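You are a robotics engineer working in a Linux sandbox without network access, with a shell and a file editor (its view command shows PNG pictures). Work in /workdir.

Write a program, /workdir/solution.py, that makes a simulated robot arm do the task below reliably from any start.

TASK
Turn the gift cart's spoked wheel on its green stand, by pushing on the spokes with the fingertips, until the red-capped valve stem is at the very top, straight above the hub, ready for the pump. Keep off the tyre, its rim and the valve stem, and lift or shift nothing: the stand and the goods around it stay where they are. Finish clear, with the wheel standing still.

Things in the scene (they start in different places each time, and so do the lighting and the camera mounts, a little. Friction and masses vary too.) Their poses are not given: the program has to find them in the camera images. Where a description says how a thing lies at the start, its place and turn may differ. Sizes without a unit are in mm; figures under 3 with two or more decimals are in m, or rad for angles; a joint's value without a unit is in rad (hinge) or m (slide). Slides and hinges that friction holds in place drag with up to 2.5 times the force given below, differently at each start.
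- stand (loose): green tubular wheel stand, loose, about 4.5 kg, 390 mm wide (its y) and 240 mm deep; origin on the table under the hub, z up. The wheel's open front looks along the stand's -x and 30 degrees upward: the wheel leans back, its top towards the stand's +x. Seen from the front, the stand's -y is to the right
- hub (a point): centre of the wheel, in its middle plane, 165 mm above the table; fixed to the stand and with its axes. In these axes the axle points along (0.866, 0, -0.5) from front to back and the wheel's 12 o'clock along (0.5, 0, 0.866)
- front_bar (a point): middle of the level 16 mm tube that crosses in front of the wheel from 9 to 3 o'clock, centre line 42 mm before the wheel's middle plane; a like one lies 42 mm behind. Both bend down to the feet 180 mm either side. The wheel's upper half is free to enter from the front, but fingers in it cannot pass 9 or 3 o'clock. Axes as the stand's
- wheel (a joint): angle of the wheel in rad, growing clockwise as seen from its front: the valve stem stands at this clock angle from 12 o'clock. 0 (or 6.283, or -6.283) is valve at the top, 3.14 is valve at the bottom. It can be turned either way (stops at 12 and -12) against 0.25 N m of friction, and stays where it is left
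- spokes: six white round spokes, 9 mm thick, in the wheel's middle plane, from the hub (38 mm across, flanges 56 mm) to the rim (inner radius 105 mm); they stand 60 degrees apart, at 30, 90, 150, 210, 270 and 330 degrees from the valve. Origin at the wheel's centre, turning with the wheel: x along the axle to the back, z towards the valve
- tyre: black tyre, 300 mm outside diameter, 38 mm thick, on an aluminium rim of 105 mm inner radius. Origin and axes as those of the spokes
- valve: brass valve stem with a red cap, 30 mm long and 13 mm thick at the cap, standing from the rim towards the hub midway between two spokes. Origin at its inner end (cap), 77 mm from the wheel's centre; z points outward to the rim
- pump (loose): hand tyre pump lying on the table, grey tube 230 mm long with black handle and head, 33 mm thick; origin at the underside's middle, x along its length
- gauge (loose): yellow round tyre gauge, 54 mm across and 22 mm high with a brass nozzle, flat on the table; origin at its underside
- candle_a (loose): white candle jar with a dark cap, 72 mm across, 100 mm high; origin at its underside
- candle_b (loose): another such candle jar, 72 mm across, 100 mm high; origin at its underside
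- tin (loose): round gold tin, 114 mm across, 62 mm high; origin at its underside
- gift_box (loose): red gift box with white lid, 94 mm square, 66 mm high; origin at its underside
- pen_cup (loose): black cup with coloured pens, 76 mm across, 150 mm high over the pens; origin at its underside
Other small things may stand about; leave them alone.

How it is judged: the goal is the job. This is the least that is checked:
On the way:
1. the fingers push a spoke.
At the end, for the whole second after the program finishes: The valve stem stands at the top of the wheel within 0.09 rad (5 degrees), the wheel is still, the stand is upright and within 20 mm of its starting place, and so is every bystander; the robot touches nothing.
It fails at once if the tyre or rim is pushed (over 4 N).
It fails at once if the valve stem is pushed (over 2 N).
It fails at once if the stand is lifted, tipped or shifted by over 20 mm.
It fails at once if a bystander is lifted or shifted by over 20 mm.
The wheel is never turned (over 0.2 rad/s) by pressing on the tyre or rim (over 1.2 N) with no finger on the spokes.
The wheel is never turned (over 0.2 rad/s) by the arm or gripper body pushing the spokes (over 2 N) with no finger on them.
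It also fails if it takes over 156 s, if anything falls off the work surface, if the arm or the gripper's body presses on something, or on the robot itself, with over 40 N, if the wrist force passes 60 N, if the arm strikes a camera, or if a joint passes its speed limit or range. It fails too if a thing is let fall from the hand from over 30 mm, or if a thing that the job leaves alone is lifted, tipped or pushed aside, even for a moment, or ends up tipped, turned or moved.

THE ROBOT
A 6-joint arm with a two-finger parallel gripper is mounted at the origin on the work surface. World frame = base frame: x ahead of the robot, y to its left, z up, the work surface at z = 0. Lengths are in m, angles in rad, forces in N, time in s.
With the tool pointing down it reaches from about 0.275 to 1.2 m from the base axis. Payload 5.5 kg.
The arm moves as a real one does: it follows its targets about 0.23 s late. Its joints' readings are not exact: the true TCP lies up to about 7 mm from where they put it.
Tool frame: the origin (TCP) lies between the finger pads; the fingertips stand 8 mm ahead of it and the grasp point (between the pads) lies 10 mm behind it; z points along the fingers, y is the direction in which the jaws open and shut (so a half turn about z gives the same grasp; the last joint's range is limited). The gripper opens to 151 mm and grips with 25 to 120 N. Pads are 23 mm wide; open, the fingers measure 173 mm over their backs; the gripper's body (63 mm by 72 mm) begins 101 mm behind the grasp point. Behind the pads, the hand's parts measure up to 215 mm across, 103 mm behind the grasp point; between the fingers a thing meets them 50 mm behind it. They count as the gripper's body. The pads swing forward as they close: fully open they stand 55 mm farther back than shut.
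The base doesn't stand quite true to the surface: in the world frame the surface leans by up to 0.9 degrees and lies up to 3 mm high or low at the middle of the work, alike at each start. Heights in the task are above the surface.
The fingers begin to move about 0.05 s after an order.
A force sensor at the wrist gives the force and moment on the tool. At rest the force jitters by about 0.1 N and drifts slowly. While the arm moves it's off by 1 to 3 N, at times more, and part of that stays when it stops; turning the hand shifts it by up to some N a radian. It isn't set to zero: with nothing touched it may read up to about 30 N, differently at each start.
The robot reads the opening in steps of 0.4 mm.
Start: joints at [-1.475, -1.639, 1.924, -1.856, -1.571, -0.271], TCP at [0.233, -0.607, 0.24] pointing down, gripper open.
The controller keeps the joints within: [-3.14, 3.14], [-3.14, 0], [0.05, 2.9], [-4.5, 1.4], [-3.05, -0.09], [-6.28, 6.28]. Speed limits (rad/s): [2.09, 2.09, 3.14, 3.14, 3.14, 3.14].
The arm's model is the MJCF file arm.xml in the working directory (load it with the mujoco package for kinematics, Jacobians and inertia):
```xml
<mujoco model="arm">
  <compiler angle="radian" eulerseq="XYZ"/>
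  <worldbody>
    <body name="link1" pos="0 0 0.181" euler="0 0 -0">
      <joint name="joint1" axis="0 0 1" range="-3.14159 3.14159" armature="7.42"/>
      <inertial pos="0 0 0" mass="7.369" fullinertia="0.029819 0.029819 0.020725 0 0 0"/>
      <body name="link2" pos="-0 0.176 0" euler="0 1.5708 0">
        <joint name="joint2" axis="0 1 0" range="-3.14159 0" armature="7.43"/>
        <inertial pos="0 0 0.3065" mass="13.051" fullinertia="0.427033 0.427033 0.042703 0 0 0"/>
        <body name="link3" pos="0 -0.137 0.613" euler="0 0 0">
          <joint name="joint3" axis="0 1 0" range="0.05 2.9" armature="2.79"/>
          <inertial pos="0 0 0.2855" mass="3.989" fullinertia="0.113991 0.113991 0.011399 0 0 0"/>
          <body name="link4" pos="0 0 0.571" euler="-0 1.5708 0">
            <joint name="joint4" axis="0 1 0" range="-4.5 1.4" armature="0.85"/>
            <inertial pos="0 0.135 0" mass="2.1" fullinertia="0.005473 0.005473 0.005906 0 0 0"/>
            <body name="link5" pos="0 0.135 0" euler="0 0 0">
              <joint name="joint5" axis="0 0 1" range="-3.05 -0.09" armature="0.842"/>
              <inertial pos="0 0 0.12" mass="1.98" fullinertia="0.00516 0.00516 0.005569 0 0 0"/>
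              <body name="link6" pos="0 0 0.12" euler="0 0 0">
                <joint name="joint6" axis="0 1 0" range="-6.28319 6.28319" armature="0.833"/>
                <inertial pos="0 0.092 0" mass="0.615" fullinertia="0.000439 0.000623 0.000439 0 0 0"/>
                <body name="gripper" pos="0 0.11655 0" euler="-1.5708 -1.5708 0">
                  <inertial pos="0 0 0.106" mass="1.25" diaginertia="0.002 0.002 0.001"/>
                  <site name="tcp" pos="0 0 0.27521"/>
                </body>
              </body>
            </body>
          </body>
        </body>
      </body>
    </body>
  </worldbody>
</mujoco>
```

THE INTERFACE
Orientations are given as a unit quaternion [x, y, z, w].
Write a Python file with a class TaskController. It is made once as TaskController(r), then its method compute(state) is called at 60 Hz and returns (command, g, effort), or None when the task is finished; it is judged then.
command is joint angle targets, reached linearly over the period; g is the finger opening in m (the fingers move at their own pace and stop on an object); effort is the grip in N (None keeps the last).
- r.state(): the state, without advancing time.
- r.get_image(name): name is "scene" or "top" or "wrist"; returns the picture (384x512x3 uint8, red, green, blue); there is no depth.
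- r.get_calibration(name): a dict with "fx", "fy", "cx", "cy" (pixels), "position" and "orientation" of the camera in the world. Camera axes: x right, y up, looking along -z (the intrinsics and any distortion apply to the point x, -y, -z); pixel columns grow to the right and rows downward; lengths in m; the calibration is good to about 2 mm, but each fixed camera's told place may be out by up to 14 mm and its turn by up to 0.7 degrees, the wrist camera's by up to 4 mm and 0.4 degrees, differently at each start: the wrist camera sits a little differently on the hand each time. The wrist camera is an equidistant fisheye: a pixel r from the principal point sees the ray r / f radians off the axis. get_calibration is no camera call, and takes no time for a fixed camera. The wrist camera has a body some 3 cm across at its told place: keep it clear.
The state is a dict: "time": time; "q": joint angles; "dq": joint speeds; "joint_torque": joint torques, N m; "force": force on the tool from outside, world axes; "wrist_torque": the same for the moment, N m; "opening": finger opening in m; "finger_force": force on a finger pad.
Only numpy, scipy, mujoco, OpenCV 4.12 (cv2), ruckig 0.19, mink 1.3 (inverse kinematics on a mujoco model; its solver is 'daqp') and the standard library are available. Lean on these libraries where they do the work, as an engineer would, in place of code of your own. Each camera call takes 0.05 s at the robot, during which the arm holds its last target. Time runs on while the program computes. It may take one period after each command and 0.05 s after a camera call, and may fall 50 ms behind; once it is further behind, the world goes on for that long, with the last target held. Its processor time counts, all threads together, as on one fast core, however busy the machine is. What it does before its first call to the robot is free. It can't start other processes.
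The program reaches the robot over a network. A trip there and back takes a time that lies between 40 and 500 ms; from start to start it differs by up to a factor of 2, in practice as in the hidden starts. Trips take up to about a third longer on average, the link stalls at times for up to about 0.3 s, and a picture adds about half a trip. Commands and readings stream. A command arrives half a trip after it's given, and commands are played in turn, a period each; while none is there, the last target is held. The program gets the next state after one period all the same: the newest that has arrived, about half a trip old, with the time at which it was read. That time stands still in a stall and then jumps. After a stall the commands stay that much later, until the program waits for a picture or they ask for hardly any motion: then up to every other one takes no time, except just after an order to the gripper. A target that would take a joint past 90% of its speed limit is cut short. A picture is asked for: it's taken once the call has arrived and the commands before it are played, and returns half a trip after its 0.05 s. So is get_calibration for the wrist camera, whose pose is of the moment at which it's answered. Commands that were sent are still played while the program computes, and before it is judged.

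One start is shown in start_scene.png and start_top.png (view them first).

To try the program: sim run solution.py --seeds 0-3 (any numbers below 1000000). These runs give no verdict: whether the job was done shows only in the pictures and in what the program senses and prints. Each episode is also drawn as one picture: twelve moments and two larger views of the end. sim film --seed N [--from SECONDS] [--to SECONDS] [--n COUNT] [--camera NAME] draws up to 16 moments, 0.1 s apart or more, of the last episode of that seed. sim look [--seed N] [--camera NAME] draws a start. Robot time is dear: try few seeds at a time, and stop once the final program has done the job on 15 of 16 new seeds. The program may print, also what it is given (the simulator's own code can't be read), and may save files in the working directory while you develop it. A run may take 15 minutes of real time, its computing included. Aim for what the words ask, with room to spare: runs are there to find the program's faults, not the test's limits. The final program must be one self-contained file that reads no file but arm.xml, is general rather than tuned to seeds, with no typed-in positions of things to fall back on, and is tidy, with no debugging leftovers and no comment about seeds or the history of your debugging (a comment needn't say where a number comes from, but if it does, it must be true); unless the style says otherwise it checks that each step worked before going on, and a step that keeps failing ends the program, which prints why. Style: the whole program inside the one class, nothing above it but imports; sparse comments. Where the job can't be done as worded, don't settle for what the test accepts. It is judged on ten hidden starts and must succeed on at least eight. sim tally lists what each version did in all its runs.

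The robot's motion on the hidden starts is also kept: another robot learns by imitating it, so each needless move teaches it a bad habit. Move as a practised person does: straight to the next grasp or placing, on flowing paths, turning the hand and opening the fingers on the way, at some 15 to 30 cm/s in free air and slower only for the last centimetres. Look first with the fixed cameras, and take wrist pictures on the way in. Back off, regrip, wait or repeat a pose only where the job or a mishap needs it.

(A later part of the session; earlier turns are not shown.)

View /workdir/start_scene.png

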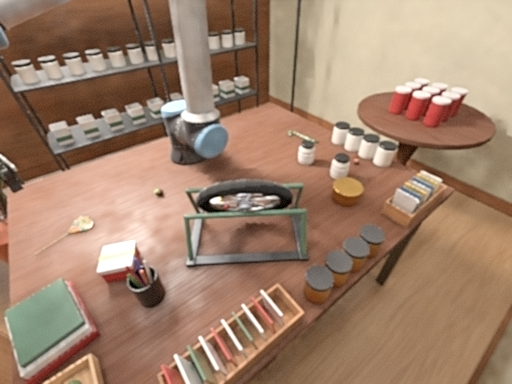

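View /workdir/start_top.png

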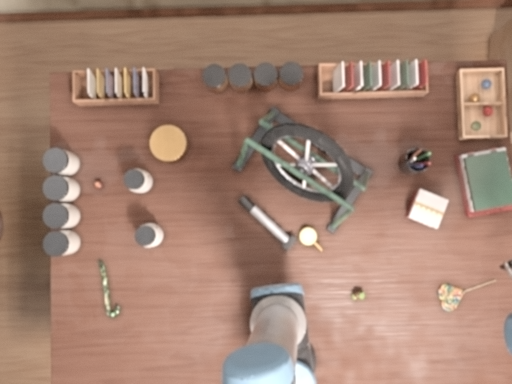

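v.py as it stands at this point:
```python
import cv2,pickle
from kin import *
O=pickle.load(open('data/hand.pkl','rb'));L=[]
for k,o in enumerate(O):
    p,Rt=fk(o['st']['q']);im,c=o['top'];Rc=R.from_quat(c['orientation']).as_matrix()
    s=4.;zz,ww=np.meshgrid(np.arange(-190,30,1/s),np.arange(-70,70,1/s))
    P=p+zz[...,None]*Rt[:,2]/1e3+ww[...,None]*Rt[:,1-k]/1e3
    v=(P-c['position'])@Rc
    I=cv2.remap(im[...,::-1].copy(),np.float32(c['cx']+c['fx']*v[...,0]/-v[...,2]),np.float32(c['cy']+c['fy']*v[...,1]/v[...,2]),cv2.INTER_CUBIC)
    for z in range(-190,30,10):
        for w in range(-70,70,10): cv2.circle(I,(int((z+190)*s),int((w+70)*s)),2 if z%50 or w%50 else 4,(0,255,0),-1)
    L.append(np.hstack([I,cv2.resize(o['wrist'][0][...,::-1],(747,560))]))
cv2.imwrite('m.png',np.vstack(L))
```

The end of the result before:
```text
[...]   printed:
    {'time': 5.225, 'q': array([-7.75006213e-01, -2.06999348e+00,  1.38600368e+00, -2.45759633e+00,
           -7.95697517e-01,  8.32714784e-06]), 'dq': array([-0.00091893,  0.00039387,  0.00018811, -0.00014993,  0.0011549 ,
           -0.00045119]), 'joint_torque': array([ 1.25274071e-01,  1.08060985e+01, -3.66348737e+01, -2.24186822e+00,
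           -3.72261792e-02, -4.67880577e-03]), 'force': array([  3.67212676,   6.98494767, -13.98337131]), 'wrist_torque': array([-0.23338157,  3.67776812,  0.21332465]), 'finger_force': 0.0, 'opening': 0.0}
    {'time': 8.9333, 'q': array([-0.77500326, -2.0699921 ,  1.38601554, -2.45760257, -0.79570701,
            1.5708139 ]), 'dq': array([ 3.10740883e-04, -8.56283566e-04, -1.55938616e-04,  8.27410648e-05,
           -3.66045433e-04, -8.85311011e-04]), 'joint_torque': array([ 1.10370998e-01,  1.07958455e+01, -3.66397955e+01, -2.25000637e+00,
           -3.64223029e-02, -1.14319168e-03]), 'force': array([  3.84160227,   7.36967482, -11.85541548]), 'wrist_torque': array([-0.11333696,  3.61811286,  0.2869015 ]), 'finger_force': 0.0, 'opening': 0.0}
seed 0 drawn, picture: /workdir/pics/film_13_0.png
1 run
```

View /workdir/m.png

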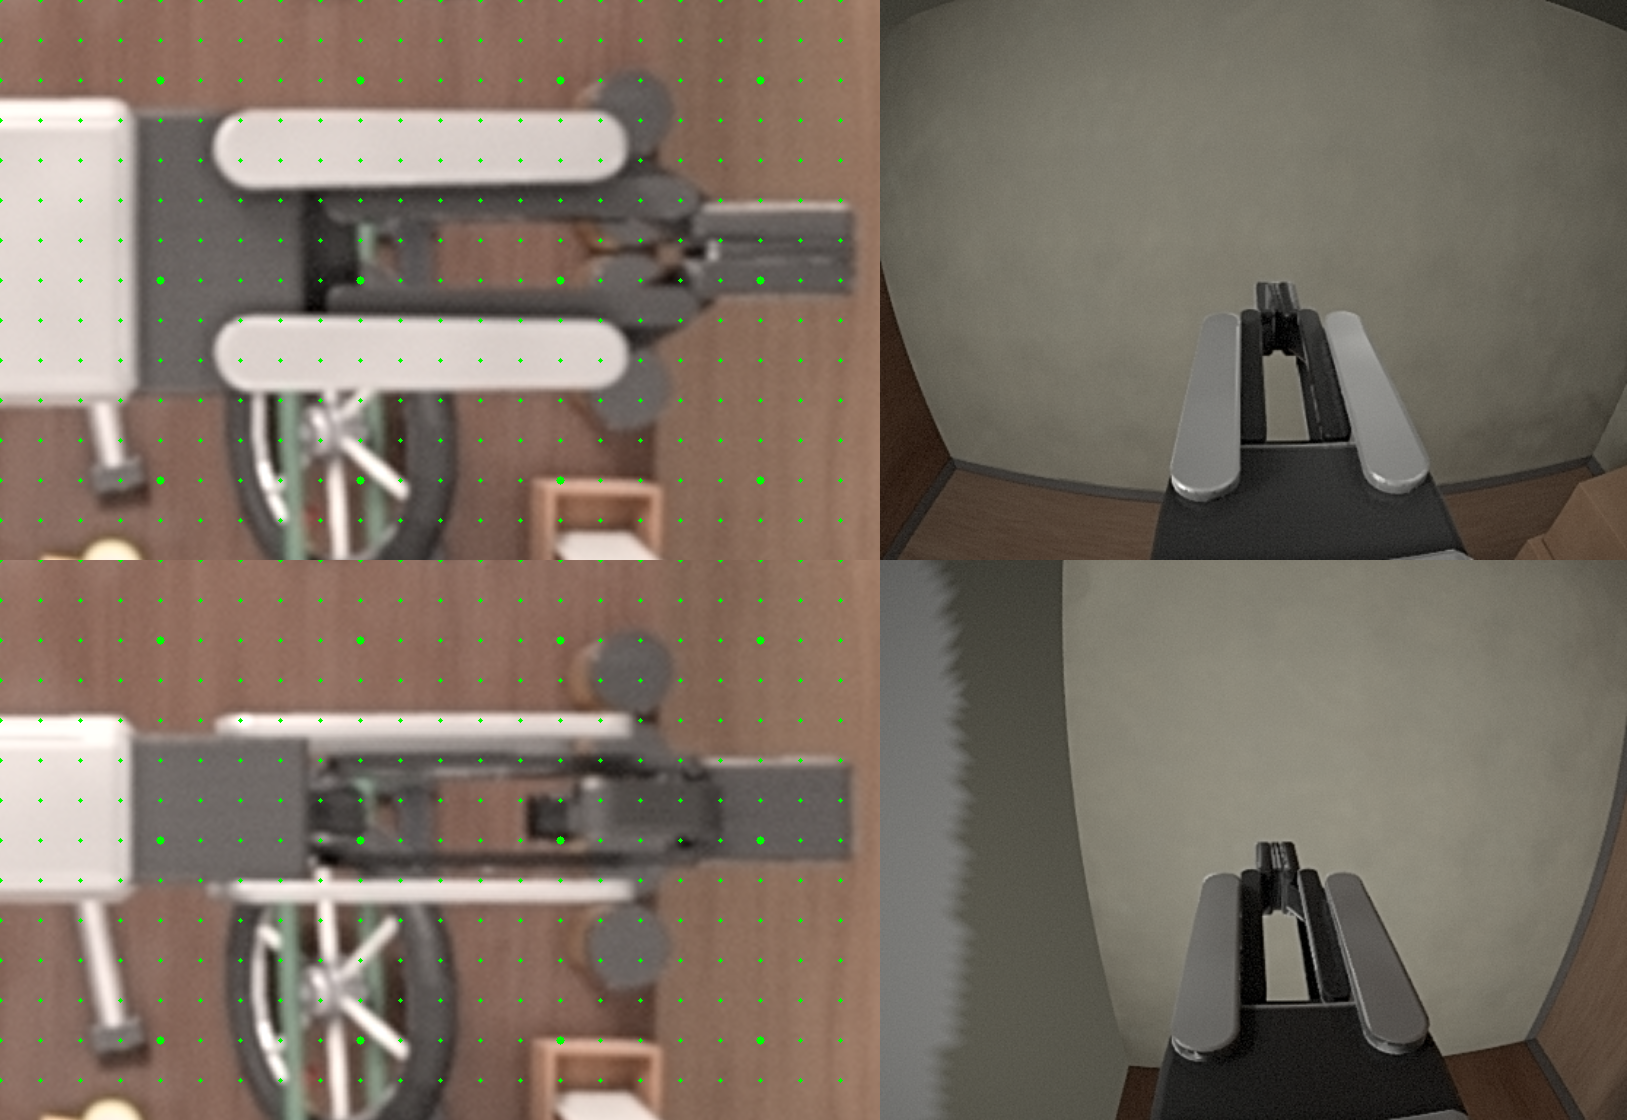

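```bash
cd /workdir; cat > clr.py <<'E'
import numpy as np
from scipy.spatial.transform import Rotation as R
from scipy.optimize import minimize
# wheel frame: x axle to back, y left, z 12 o'clock; mm
def ring(s,hx,hy,n=5):
    a=np.linspace(-1,1,n);o=np.ones(n)
    return np.c_[np.r_[a,a,o,-o]*hx,np.r_[o,-o,a,a]*hy,np.full(4*n,-s)]
PAD=np.vstack([ring(s,11.5,11) for s in np.linspace(0,37,9)]+[[[0,0,0]]])
BODY=np.vstack([ring(s,14,h,7) for s,h in((38,16),(42,20),(48,23),(54,27))]+[ring(s,22.5,34,11) for s in (55,59,63,68,74,80,90,100,120)])
ALL=np.vstack([PAD,BODY])
def e(t): return np.array([0,-np.sin(t),np.cos(t)])
def seg(P,t,a,b):
    u=np.clip(P@e(t),a,b);return np.linalg.norm(P-u[:,None]*e(t),axis=1)
def box(a,b): return np.hypot(np.maximum(a,0),np.maximum(b,0))+np.minimum(np.maximum(a,b),0)
R0=np.array([[0,0,1],[0,1,0],[-1,0,0.]])
def rot(b,y,ro): return R.from_euler('z',y).as_matrix()@R.from_euler('y',b).as_matrix()@R0@R.from_euler('z',ro).as_matrix()
def clear(tip,Rt,psi,valve):
    P=tip+ALL@Rt.T;r=np.hypot(P[:,1],P[:,2])
    c=dict(fb=np.hypot(P[:,0]+42,P[:,2]).min()-8,rb=np.hypot(P[:,0]-42,P[:,2]).min()-8,
      tyre=np.hypot(P[:,0],r-131).min()-19,rim=box(abs(P[:,0])-13,105-r).min(),hub=min(box(abs(P[:,0])-22,r-28).min(),box(abs(P[:,0])-42,r-19).min()),
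      trail=seg(P,psi-np.pi/3,19,105).min()-4.5+4,body=seg(P[len(PAD):],psi,19,105).min()-4.5)
    if valve:c['valve']=seg(P,psi-np.pi/6,81,105).min()-6.5
    return c
def place(psi,r,Rt,sc,gap=0):
    n=np.cross(Rt[:,2],e(psi));n/=np.linalg.norm(n)
    if n@e(psi+np.pi/2)<0:n=-n
    corner=np.array([11.5*np.tanh(8*n@Rt[:,0]),11*np.tanh(8*n@Rt[:,1])])
    h=11.5*abs(n@Rt[:,0])+11*abs(n@Rt[:,1])
    c=r*e(psi)-n*(h+4.5+gap)
    back=abs(e(psi)@Rt[:,2])*11
    return c+Rt[:,2]*(sc+back*0)
if __name__=='__main__':
  for valve,L in((0,range(-60,91,15)),(1,range(-45,31,15))):
    for p in L:
      psi=np.radians(p);best=None
      def f(x):
          Rt=rot(*x[1:]);c=np.array(list(clear(place(psi,x[0]*100,Rt,12),Rt,psi,valve).values()))
          return np.log(np.exp(-c).sum())+1*(x[1:]**2).sum()
      for k in range(8):
          o=minimize(f,np.r_[.6,np.random.uniform(-.6,.6,3)],method='Nelder-Mead')
          if best is None or o.fun<best.fun:best=o
      x=best.x;Rt=rot(*x[1:]);print(valve,p,round(x[0]*100),np.degrees(x[1:]).round(),{k:round(float(v)) for k,v in clear(place(psi,x[0]*100,Rt,12),Rt,psi,valve).items()})
E
python clr.py
```

```text
0 -60 73 [29.  4.  1.] {'fb': 14, 'rb': 34, 'tyre': 20, 'rim': 15, 'hub': 26, 'trail': 35, 'body': 21}
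0 -45 65 [-23. -16.  12.] {'fb': -5, 'rb': 24, 'tyre': 11, 'rim': 1, 'hub': 12, 'trail': 23, 'body': 21}
0 -30 65 [ 12.  22. -23.] {'fb': 23, 'rb': 45, 'tyre': 29, 'rim': 22, 'hub': 23, 'trail': 31, 'body': 21}
0 -15 65 [  3.  12. -15.] {'fb': 25, 'rb': 49, 'tyre': 31, 'rim': 23, 'hub': 24, 'trail': 32, 'body': 22}
0 0 65 [  1.   1. -13.] {'fb': 28, 'rb': 51, 'tyre': 32, 'rim': 25, 'hub': 26, 'trail': 31, 'body': 22}
0 15 64 [ 0.  1. -2.] {'fb': 36, 'rb': 55, 'tyre': 33, 'rim': 25, 'hub': 26, 'trail': 30, 'body': 22}
0 30 64 [1. 1. 9.] {'fb': 29, 'rb': 52, 'tyre': 33, 'rim': 25, 'hub': 25, 'trail': 30, 'body': 22}
0 45 63 [ 6. -6. 15.] {'fb': 24, 'rb': 44, 'tyre': 32, 'rim': 23, 'hub': 24, 'trail': 28, 'body': 22}
0 60 61 [14. -8. 15.] {'fb': 21, 'rb': 35, 'tyre': 28, 'rim': 20, 'hub': 20, 'trail': 26, 'body': 22}
0 75 60 [21. -5.  8.] {'fb': 16, 'rb': 25, 'tyre': 18, 'rim': 15, 'hub': 16, 'trail': 20, 'body': 21}
0 90 69 [ 30. -11.  -1.] {'fb': 9, 'rb': 15, 'tyre': 11, 'rim': 9, 'hub': 10, 'trail': 11, 'body': 19}
1 -45 65 [38. 47. 21.] {'fb': 23, 'rb': 46, 'tyre': 25, 'rim': 18, 'hub': 18, 'trail': 33, 'body': 22, 'valve': 16}
1 -30 62 [18. 51. -2.] {'fb': 32, 'rb': 47, 'tyre': 25, 'rim': 15, 'hub': 15, 'trail': 33, 'body': 21, 'valve': 15}
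1 -15 58 [ 6. 52. -4.] {'fb': 27, 'rb': 49, 'tyre': 25, 'rim': 15, 'hub': 15, 'trail': 31, 'body': 20, 'valve': 15}
1 0 48 [  7.  12. -26.] {'fb': 14, 'rb': 41, 'tyre': 37, 'rim': 29, 'hub': 12, 'trail': 15, 'body': 21, 'valve': 12}
1 15 48 [  3.  12. -11.] {'fb': 19, 'rb': 44, 'tyre': 39, 'rim': 31, 'hub': 12, 'trail': 15, 'body': 21, 'valve': 12}
1 30 48 [ 1. 13. -2.] {'fb': 22, 'rb': 43, 'tyre': 37, 'rim': 29, 'hub': 12, 'trail': 15, 'body': 21, 'valve': 12}
```

```bash
cd /workdir; cat > v.py <<'E'
from clr import *
for r,b0,b1,l in ((65,18,31,11),(65,25,30,10),(66,22,30,12),(67,20,30,12),(64,20,32,8)):
  print(r,b0,b1,l)
  for p,gap in ((-55,9),(-45,9),(-30,9),(0,9),(15,0),(45,0),(60,0),(75,0),(90,0)):
    psi=np.radians(p);th=psi-np.arcsin((16+gap)/r);s=np.sin(th)
    Rt=rot(np.radians(b0+(b1-b0)*s*s),np.radians(-l*s),0)
    print('  ',p,{k:round(float(v)) for k,v in clear(place(psi,r,Rt,12,gap),Rt,psi,0).items()})
E
python v.py
cat > top.py <<'E'
import numpy as np,cv2,pickle,glob,time
from scipy.spatial.transform import Rotation
from scipy.optimize import minimize
from scipy.ndimage import map_coordinates
def proj(P,c):
    v=(P-c['position'])@Rotation.from_quat(c['orientation']).as_matrix()
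    return np.stack([c['cx']-c['fx']*v[...,0]/v[...,2],c['cy']+c['fy']*v[...,1]/v[...,2]],-1)
def find(im,c):
    f=cv2.GaussianBlur(im.astype(np.float32),(0,0),.7);lum=f.mean(2)
    g=np.clip((f[...,1]-np.maximum(f[...,0],f[...,2]))/(lum+20)+.03,0,.15)/.15
    g=cv2.morphologyEx(g,cv2.MORPH_TOPHAT,np.ones((11,11)))
    dark=np.clip(1.6*(1-f[...,0]/np.median(f[...,0])),0,1)
    bar=np.linspace([-.0364,-.18,.186],[-.0364,.18,.186],19)
    legs=np.vstack([np.linspace([-.0364,y,.186],[-.11,y,.01],5)[1:4] for y in(-.18,.18)]+[np.linspace([.0364,y,.144],[.11,y,.01],5)[:3] for y in(-.18,.18)])
    t=np.linspace(-1.7,1.7,15);tyre=np.c_[.5*.131*np.cos(t),.131*np.sin(t),.165+.866*.131*np.cos(t)]
    G=np.vstack([bar,legs]);M=np.vstack([G,tyre]);n=len(G)
    gs=cv2.GaussianBlur(g,(0,0),1.2);ds=cv2.GaussianBlur(dark,(0,0),1.5)
    def world(X,M):
        cs,sn=np.cos(X[...,2:]),np.sin(X[...,2:]);x=X[...,:1]+cs*M[:,0]-sn*M[:,1]
        return np.stack([x,X[...,1:2]+sn*M[:,0]+cs*M[:,1],x*0+M[:,2]],-1)
    def score(X):
        uv=proj(world(X,M),c).astype(np.float32)
        return cv2.remap(gs,uv[:,:n].copy(),None,cv2.INTER_LINEAR).mean(1)+.6*cv2.remap(ds,uv[:,n:].copy(),None,cv2.INTER_LINEAR).mean(1)
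    v,u=np.nonzero(gs[::2,::2]>.25)
    ray=np.c_[(2*u-c['cx'])/c['fx'],(c['cy']-2*v)/c['fy'],-np.ones(len(u))]@Rotation.from_quat(c['orientation']).as_matrix().T
    mid=(c['position']+ray*((.186-c['position'][2])/ray[:,2:]))[:,:2]
    best=[]
    for yaw in np.arange(0,2*np.pi,.08):
        X=np.c_[mid+.0364*np.array([np.cos(yaw),np.sin(yaw)]),np.full(len(mid),yaw)];s=score(X);best.append((s.max(),*X[s.argmax()]))
    best=np.array(best);b=best[best[:,0].argmax()]
    o=minimize(lambda x:-score(x[None])[0],b[1:],method='Nelder-Mead',options=dict(initial_simplex=b[1:]+np.vstack([np.zeros(3),np.diag([.005,.005,.03])]),xatol=5e-4,fatol=1e-3))
    print(len(mid),o.x.round(3),round(-o.fun,2),round(b[0],2),best[np.cos(best[:,3]-b[3])<.8,0].max().round(2))
    return o.x,proj(world(o.x,M),c)
T=[]
for f in sorted(glob.glob('data/c_*')):
    im,c=pickle.load(open(f,'rb'))['top'];t=time.time();x,uv=find(im,c);t=time.time()-t
    I=cv2.resize(im[...,::-1],None,fx=2,fy=2,interpolation=cv2.INTER_CUBIC)
    for p in uv:cv2.circle(I,tuple(int(a) for a in p*2+1),1,(0,0,255),-1)
    T.append(I[160:540,320:780])
print(t)
cv2.imwrite('m.png',np.vstack([np.hstack(T[i:i+4]) for i in (0,4,8)]))
E
python top.py
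```

View /workdir/m.png

```text
65 18 31 11
   -55 {'fb': 8, 'rb': 36, 'tyre': 28, 'rim': 21, 'hub': 19, 'trail': 26, 'body': 23}
   -45 {'fb': 18, 'rb': 41, 'tyre': 28, 'rim': 20, 'hub': 22, 'trail': 26, 'body': 22}
   -30 {'fb': 32, 'rb': 45, 'tyre': 27, 'rim': 18, 'hub': 25, 'trail': 27, 'body': 20}
   0 {'fb': 51, 'rb': 53, 'tyre': 21, 'rim': 14, 'hub': 24, 'trail': 25, 'body': 17}
   15 {'fb': 52, 'rb': 54, 'tyre': 21, 'rim': 16, 'hub': 25, 'trail': 30, 'body': 16}
   45 {'fb': 46, 'rb': 44, 'tyre': 13, 'rim': 9, 'hub': 22, 'trail': 29, 'body': 20}
   60 {'fb': 38, 'rb': 34, 'tyre': 11, 'rim': 8, 'hub': 22, 'trail': 18, 'body': 21}
   75 {'fb': 25, 'rb': 23, 'tyre': 10, 'rim': 8, 'hub': 14, 'trail': 12, 'body': 22}
   90 {'fb': 9, 'rb': 15, 'tyre': 13, 'rim': 9, 'hub': 9, 'trail': 11, 'body': 19}
65 25 30 10
   -55 {'fb': 8, 'rb': 36, 'tyre': 28, 'rim': 21, 'hub': 19, 'trail': 26, 'body': 23}
   -45 {'fb': 18, 'rb': 40, 'tyre': 28, 'rim': 20, 'hub': 23, 'trail': 26, 'body': 22}
   -30 {'fb': 32, 'rb': 45, 'tyre': 25, 'rim': 17, 'hub': 25, 'trail': 27, 'body': 20}
   0 {'fb': 56, 'rb': 54, 'tyre': 16, 'rim': 11, 'hub': 23, 'trail': 25, 'body': 15}
   15 {'fb': 57, 'rb': 54, 'tyre': 14, 'rim': 12, 'hub': 24, 'trail': 29, 'body': 13}
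   45 {'fb': 50, 'rb': 44, 'tyre': 8, 'rim': 6, 'hub': 21, 'trail': 28, 'body': 19}
   60 {'fb': 40, 'rb': 33, 'tyre': 7, 'rim': 7, 'hub': 21, 'trail': 17, 'body': 20}
   75 {'fb': 26, 'rb': 23, 'tyre': 9, 'rim': 7, 'hub': 15, 'trail': 12, 'body': 22}
   90 {'fb': 8, 'rb': 15, 'tyre': 13, 'rim': 9, 'hub': 9, 'trail': 12, 'body': 19}
66 22 30 12
   -55 {'fb': 8, 'rb': 36, 'tyre': 27, 'rim': 20, 'hub': 19, 'trail': 27, 'body': 23}
   -45 {'fb': 18, 'rb': 41, 'tyre': 27, 'rim': 19, 'hub': 22, 'trail': 27, 'body': 22}
   -30 {'fb': 33, 'rb': 46, 'tyre': 26, 'rim': 17, 'hub': 26, 'trail': 28, 'body': 20}
   0 {'fb': 54, 'rb': 55, 'tyre': 19, 'rim': 12, 'hub': 25, 'trail': 26, 'body': 16}
   15 {'fb': 56, 'rb': 55, 'tyre': 17, 'rim': 13, 'hub': 25, 'trail': 30, 'body': 15}
   45 {'fb': 49, 'rb': 44, 'tyre': 11, 'rim': 7, 'hub': 22, 'trail': 28, 'body': 20}
   60 {'fb': 39, 'rb': 34, 'tyre': 9, 'rim': 7, 'hub': 22, 'trail': 17, 'body': 21}
   75 {'fb': 25, 'rb': 23, 'tyre': 10, 'rim': 8, 'hub': 14, 'trail': 11, 'body': 22}
   90 {'fb': 8, 'rb': 15, 'tyre': 14, 'rim': 10, 'hub': 8, 'trail': 11, 'body': 19}
67 20 30 12
   -55 {'fb': 9, 'rb': 37, 'tyre': 26, 'rim': 19, 'hub': 19, 'trail': 28, 'body': 23}
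   -45 {'fb': 19, 'rb': 41, 'tyre': 26, 'rim': 18, 'hub': 23, 'trail': 27, 'body': 22}
   -30 {'fb': 34, 'rb': 46, 'tyre': 25, 'rim': 16, 'hub': 27, 'trail': 29, 'body': 20}
   0 {'fb': 54, 'rb': 55, 'tyre': 20, 'rim': 12, 'hub': 26, 'trail': 27, 'body': 16}
   15 {'fb': 55, 'rb': 56, 'tyre': 18, 'rim': 13, 'hub': 27, 'trail': 31, 'body': 15}
   45 {'fb': 49, 'rb': 45, 'tyre': 12, 'rim': 7, 'hub': 23, 'trail': 29, 'body': 20}
   60 {'fb': 39, 'rb': 34, 'tyre': 10, 'rim': 6, 'hub': 23, 'trail': 18, 'body': 21}
   75 {'fb': 25, 'rb': 23, 'tyre': 10, 'rim': 8, 'hub': 14, 'trail': 11, 'body': 22}
   90 {'fb': 8, 'rb': 15, 'tyre': 13, 'rim': 10, 'hub': 9, 'trail': 10, 'body': 19}
64 20 32 8
   -55 {'fb': 8, 'rb': 36, 'tyre': 29, 'rim': 22, 'hub': 21, 'trail': 25, 'body': 23}
   -45 {'fb': 17, 'rb': 40, 'tyre': 27, 'rim': 20, 'hub': 24, 'trail': 25, 'body': 22}
   -30 {'fb': 32, 'rb': 44, 'tyre': 24, 'rim': 17, 'hub': 24, 'trail': 26, 'body': 20}
   0 {'fb': 51, 'rb': 53, 'tyre': 19, 'rim': 13, 'hub': 23, 'trail': 24, 'body': 16}
   15 {'fb': 52, 'rb': 53, 'tyre': 19, 'rim': 15, 'hub': 24, 'trail': 29, 'body': 15}
   45 {'fb': 47, 'rb': 44, 'tyre': 12, 'rim': 8, 'hub': 20, 'trail': 29, 'body': 20}
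   60 {'fb': 38, 'rb': 34, 'tyre': 9, 'rim': 8, 'hub': 20, 'trail': 19, 'body': 20}
   75 {'fb': 25, 'rb': 23, 'tyre': 8, 'rim': 7, 'hub': 16, 'trail': 13, 'body': 21}
   90 {'fb': 9, 'rb': 15, 'tyre': 11, 'rim': 7, 'hub': 10, 'trail': 12, 'body': 20}
584 [ 0.625 -0.089  6.115] 1.16 1.12 0.79
562 [ 0.574 -0.061  5.608] 0.97 0.97 0.5
420 [6.020e-01 3.000e-03 4.717e+00] 0.92 0.92 0.44
546 [ 0.636 -0.074  0.042] 1.02 0.97 0.64
487 [ 0.514 -0.068  2.483] 1.04 1.04 0.69
677 [0.569 0.015 0.028] 1.07 1.06 0.77
434 [ 0.581 -0.002  0.599] 1.04 0.99 0.65
441 [ 0.657 -0.021  0.066] 0.92 0.91 0.65
522 [0.569 0.154 0.92 ] 0.88 0.84 0.55
549 [ 0.521 -0.055  1.236] 1.06 1.02 0.87
470 [ 0.474 -0.118  2.66 ] 1.0 0.97 0.78
442 [0.556 0.18  1.068] 1.06 1.04 0.59
0.07333016395568848
```

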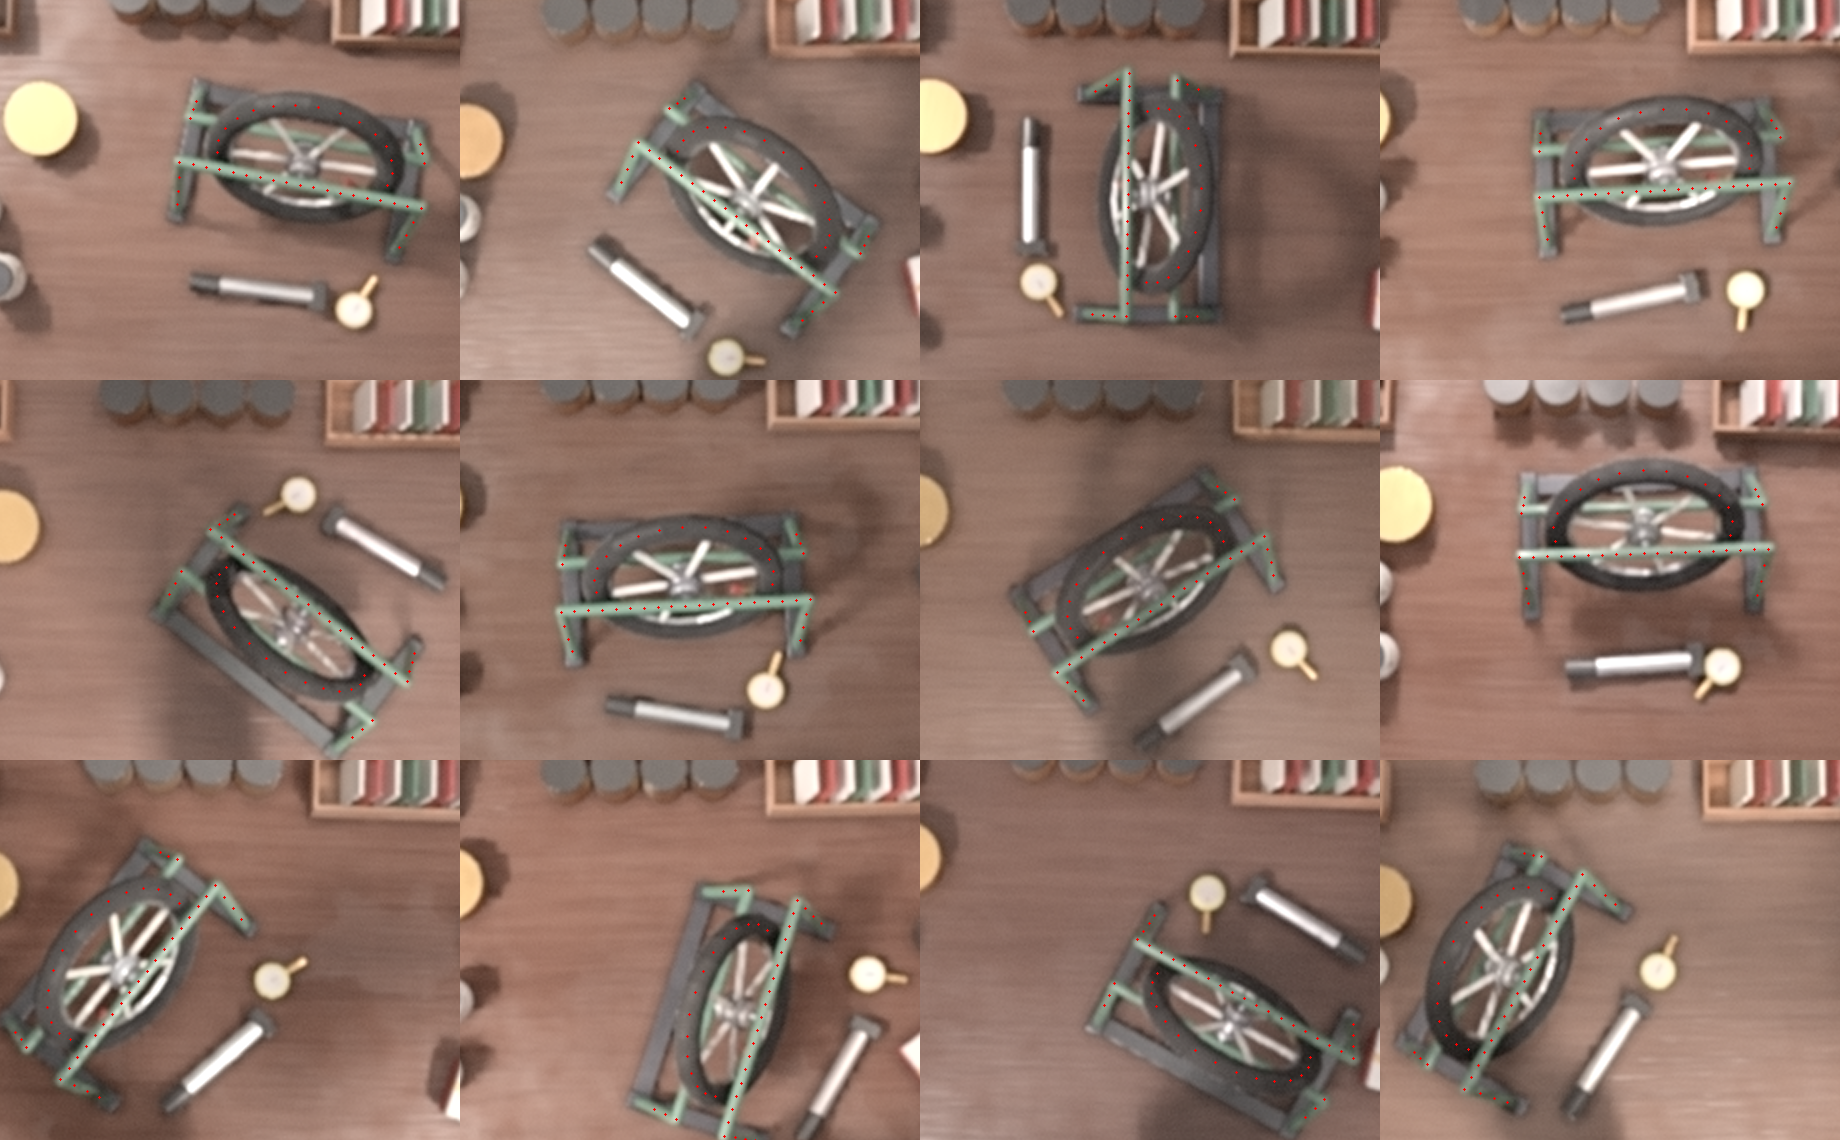

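```bash
cd /workdir; cat > base.py <<'E'
import cv2
import mujoco
import numpy as np
from scipy.optimize import least_squares, minimize
from scipy.spatial.transform import Rotation


class TaskController:
    DT = 1 / 60
    HUB_HEIGHT = 0.165
    LEAN = Rotation.from_euler("y", 30, degrees=True).as_matrix()
    HAND = np.array([[0, 0, 1.0], [0, 1, 0], [-1, 0, 0]])
    TIP = 0.008

    def __init__(self, r):
        self.model = mujoco.MjModel.from_xml_path("arm.xml")
        self.data = mujoco.MjData(self.model)
        self.r = r
        self.state = r.state()
        self.q = np.array(self.state["q"])
        self.steps = self.job()

    def compute(self, state):
        self.state = state
        try:
            self.q = next(self.steps)
        except StopIteration:
            return None
        return self.q, 0.0, 40.0

    def job(self):
        import pickle,time
        self.find_stand()
        cal = self.r.get_calibration("wrist")
        out=[]
        p,R=self.fk(self.q)
        mount=R.T@(cal['position']-p),R.T@Rotation.from_quat(cal['orientation']).as_matrix()
        for k,(tip,b,l) in enumerate((([-.10,0,.07],18,0),([-.05,-.055,.045],30,-11))):
            pose=self.to_world(np.array(tip),Rotation.from_euler('yz',[b,l],degrees=True).as_matrix()@self.HAND)
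            if k==0: yield from self.transit(*pose)
            else: yield from self.follow(np.linspace(self.q,self.ik(*pose,self.q),20),.15)
            for i in range(18): yield self.q
            print('t',self.state['time'])
            im=self.r.get_image('wrist');st=self.r.state();print(st['time'],(st['q']-self.q).round(4),self.q.round(2))
            p,R=self.fk(st['q'])
            out.append(dict(im=im,cal=cal,p=p+R@mount[0],R=R@mount[1],hub=self.hub,axes=self.axes,mount=mount,q=st['q']))
        pickle.dump(out,open('data/w_%d.pkl'%time.time_ns(),'wb'))

    def fk(self, q):
        self.data.qpos[:] = q
        mujoco.mj_kinematics(self.model, self.data)
        return self.data.site_xpos[0].copy(), self.data.site_xmat[0].reshape(3, 3).copy()

    def ik(self, pos, rot, q):
        q, jac = q.copy(), np.zeros((6, 6))
        for _ in range(100):
            p, R = self.fk(q)
            err = np.r_[pos - p, cv2.Rodrigues(rot @ R.T)[0].ravel()]
            if np.abs(err).max() < 3e-5:
                return q
            mujoco.mj_comPos(self.model, self.data)
            mujoco.mj_jacSite(self.model, self.data, jac[:3], jac[3:], 0)
            step = np.linalg.solve(jac.T @ jac + 1e-5 * np.eye(6), jac.T @ err)
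            q += step * min(1, 0.3 / np.abs(step).max())
        raise RuntimeError("a pose is out of reach")

    def to_world(self, tip, rot):
        rot = self.axes @ rot
        return self.hub + self.axes @ tip - self.TIP * rot[:, 2], rot

    def plan_transit(self,pos,rot):
        q0=self.q
        p0,R0=self.fk(q0)
        seed=q0+[np.arctan2(pos[1],pos[0])-np.arctan2(p0[1],p0[0]),0,0,0,0,0]
        x=self.fk(seed)[1].T@rot[:,0]
        seed[5]+=np.arctan2(x[1],x[0])
        q3=self.ik(pos,rot,seed)
        u=np.linspace(0,1,60)[:,None]
        for lift in np.arange(.04,.5,.04):
            q1=self.ik(p0+[0,0,lift],R0,q0)
            q2=self.ik(pos+lift*np.array([0,0,.7])-.05*rot[:,2],rot,q3)
            q1,q2=q1+(q3-q0)*.2,q2
            path=(1-u)**3*q0+3*u*(1-u)**2*q1+3*u*u*(1-u)*q2+u**3*q3
            P=np.array([self.fk(q)[0] for q in path]);w=(P-self.hub)@self.axes
            d=np.hypot(w[:,0],np.maximum(np.hypot(w[:,1],w[:,2])-.16,0))
            if d.min()>.08 and P[:,2].min()>.22: break
        print('lift',lift,d.min(),P[:,2].max())
        return path
    def transit(self,pos,rot):
        yield from self.follow(self.plan_transit(pos,rot),.3)

    def follow(self,path,v):
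        P=np.array([self.fk(q)[0] for q in path])
        dt=np.maximum(np.linalg.norm(np.diff(P,axis=0),axis=1)/v,np.abs(np.diff(path,axis=0)).max(1)/1.5)
        t=np.r_[0,np.cumsum(dt)];n=int(t[-1]*1.4*60)+15
        for u in np.linspace(0,1,n):
            s=(3*u*u-2*u**3)*t[-1]
            yield np.array([np.interp(s,t,c) for c in path.T])

    def find_stand(self):
        import re
        src=open('top.py').read().split('T=[]')[0];g={};exec(src,g)
        x,_=g['find'](self.r.get_image('top'),self.r.get_calibration('top'))
        self.hub=np.r_[x[:2],.165];self.axes=Rotation.from_euler('z',x[2]).as_matrix()@self.LEAN
E
sim run base.py --seeds 1-10 | grep -v drawn; cat > v.py <<'E'
import cv2,numpy as np,pickle,glob
D=[pickle.load(open(f,'rb')) for f in sorted(glob.glob('data/w_*'))]
for k in (0,1):
  T=[d[k]['im'][...,::-1] for d in D];T+=[T[0]*0]*2
  cv2.imwrite(f'm{k}.png',np.vstack([np.hstack(T[i:i+4]) for i in (0,4,8)]))
E
python v.py
```

View /workdir/m0.png

View /workdir/m1.png

```text
seed 1: ran (9.52 s, 0.07 s of it while the program computed)
  peaks (forces smoothed over 0.04 s; joint_speed as a share of its limit): {'wrist_N': 0.74, 'joint_speed': 0.32}
  printed:
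    562 [ 0.574 -0.061  5.608] 0.97 0.97 0.5
    lift 0.12 0.08101965353598455 0.3544185135707354
    t 5.0917
    5.8917 [-0.     -0.0001 -0.0004  0.0007 -0.      0.0004] [-0.11 -2.12  2.49 -2.58 -1.94 -2.7 ]
    t 7.2083
    8.0 [ 0.0002 -0.0002  0.0001 -0.0004 -0.     -0.0001] [-0.23 -2.    2.38 -2.36 -1.94 -2.63]
seed 2: ran (10.32 s, 0.05 s of it while the program computed)
  peaks (forces smoothed over 0.04 s; joint_speed as a share of its limit): {'wrist_N': 1.19, 'joint_speed': 0.31}
  printed:
    420 [6.020e-01 3.000e-03 4.717e+00] 0.92 0.92 0.44
    lift 0.24000000000000002 0.09142175349307832 0.4085125790092061
    t 5.9583
    6.7417 [-0.     -0.     -0.0003  0.0004  0.      0.0001] [ 0.23 -1.56  1.91 -1.72 -2.28 -1.27]
    t 8.0
    8.7917 [ 0.0003  0.0001 -0.0001 -0.0001 -0.0004  0.0001] [ 0.07 -1.62  1.96 -1.69 -2.06 -1.31]
seed 3: ran (8.37 s, 0.07 s of it while the program computed)
  peaks (forces smoothed over 0.04 s; joint_speed as a share of its limit): {'wrist_N': 0.83, 'joint_speed': 0.47}
  printed:
    584 [ 0.625 -0.089  6.115] 1.16 1.12 0.79
    lift 0.04 0.10760845412265224 0.3184304232236098
    t 4.4583
    5.025 [-0.0008 -0.0007 -0.0008  0.002   0.0002  0.001 ] [-0.7  -2.25  2.53 -2.51 -1.22 -3.56]
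    t 6.275
    6.875 [-0.0012 -0.0018  0.0009  0.0001  0.0024 -0.0015] [-0.53 -1.98  2.4  -2.53 -1.55 -3.36]
seed 4: ran (9.61 s)
  peaks (forces smoothed over 0.04 s; joint_speed as a share of its limit): {'wrist_N': 1.76, 'joint_speed': 0.2}
  printed:
    487 [ 0.514 -0.068  2.483] 1.04 1.04 0.69
    lift 0.04 0.10760844890283694 0.30147584021458573
    t 4.55
    5.6583 [-0.0001  0.     -0.0003  0.0002 -0.     -0.0001] [-0.55 -1.33  1.55 -1.06 -1.5   0.08]
    t 6.9333
    8.0083 [ 0.      0.0001 -0.0001  0.0001 -0.0001 -0.    ] [-0.55 -1.51  1.81 -1.37 -1.35  0.2 ]
seed 5: ran (10.0 s, 0.09 s of it while the program computed)
  peaks (forces smoothed over 0.04 s; joint_speed as a share of its limit): {'wrist_N': 0.61, 'joint_speed': 0.37}
  printed:
    677 [0.569 0.015 0.028] 1.07 1.06 0.77
    lift 0.04 0.10761055957326585 0.3369818127114251
    t 5.225
    6.175 [-0.0001 -0.0001 -0.0001  0.0002  0.     -0.0002] [-0.75 -2.5   2.57 -2.22 -1.08  2.51]
    t 7.425
    8.4583 [-0.0001 -0.0002  0.0001  0.0001  0.0002 -0.0002] [-0.46 -2.15  2.48 -2.43 -1.49  2.82]
seed 6: ran (9.07 s, 0.07 s of it while the program computed)
  peaks (forces smoothed over 0.04 s; joint_speed as a share of its limit): {'wrist_N': 0.57, 'joint_speed': 0.25}
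  printed:
    434 [ 0.581 -0.002  0.599] 1.04 0.99 0.65
    lift 0.04 0.10760863695931147 0.3095309679085424
    t 4.7917
    5.55 [-0.0003 -0.     -0.0003  0.0005 -0.0001 -0.0005] [-1.02 -2.2   2.37 -1.71 -0.84  1.51]
    t 6.85
    7.55 [-0.0011 -0.0006 -0.      0.002   0.0011 -0.002 ] [-0.71 -2.04  2.38 -2.24 -1.13  2.04]
seed 7: ran (9.4 s, 0.1 s of it while the program computed)
  peaks (forces smoothed over 0.04 s; joint_speed as a share of its limit): {'wrist_N': 0.69, 'joint_speed': 0.37}
  printed:
    441 [ 0.657 -0.021  0.066] 0.92 0.91 0.65
    lift 0.04 0.1076158163113463 0.3137797882150683
    t 5.1083
    5.8167 [-0.0006 -0.0005 -0.0005  0.0014  0.0001 -0.0012] [-0.66 -2.17  2.5  -2.48 -1.11  2.56]
    t 7.0417
    7.8917 [-0.0003 -0.0003  0.0002  0.0001  0.0005 -0.0003] [-0.46 -1.93  2.37 -2.54 -1.47  2.78]
seed 8: ran (9.42 s)
  peaks (forces smoothed over 0.04 s; joint_speed as a share of its limit): {'wrist_N': 1.16, 'joint_speed': 0.22}
  printed:
    522 [0.569 0.154 0.92 ] 0.88 0.84 0.55
    lift 0.04 0.10760861435049965 0.3071711983942139
    t 5.3333
    5.9667 [-0.0009 -0.0001 -0.0009  0.0017 -0.0004 -0.0016] [-0.72 -2.14  2.35 -1.71 -0.84  1.47]
    t 7.2667
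    7.925 [-0.0006 -0.0003 -0.      0.0012  0.0006 -0.0012] [-0.44 -2.    2.36 -2.23 -1.11  1.99]
seed 9: ran (8.92 s, 0.1 s of it while the program computed)
  peaks (forces smoothed over 0.04 s; joint_speed as a share of its limit): {'wrist_N': 0.6, 'joint_speed': 0.21}
  printed:
    549 [ 0.521 -0.055  1.236] 1.06 1.02 0.87
    lift 0.04 0.10760845757587392 0.30018289360062245
    t 4.5167
    5.3167 [-0.0001  0.     -0.0002  0.0001 -0.0001 -0.0002] [-1.03 -1.79  2.05 -1.31 -1.03  0.73]
    t 6.5917
    7.3583 [-0.0003  0.0002 -0.0003  0.0011  0.     -0.001 ] [-0.87 -1.87  2.19 -1.76 -1.04  1.14]
seed 10: ran (9.65 s, 0.1 s of it while the program computed)
  peaks (forces smoothed over 0.04 s; joint_speed as a share of its limit): {'wrist_N': 0.85, 'joint_speed': 0.23}
  printed:
    470 [ 0.474 -0.118  2.66 ] 1.0 0.97 0.78
    lift 0.04 0.10760844764734753 0.3012330957323751
    t 4.525
    5.5417 [-0.0001  0.     -0.0001  0.0001  0.     -0.    ] [-0.56 -1.35  1.57 -1.06 -1.62 -0.06]
    t 6.9
    8.0917 [ 0.  0. -0.  0. -0. -0.] [-0.58 -1.53  1.82 -1.33 -1.46  0.01]
10 run
```

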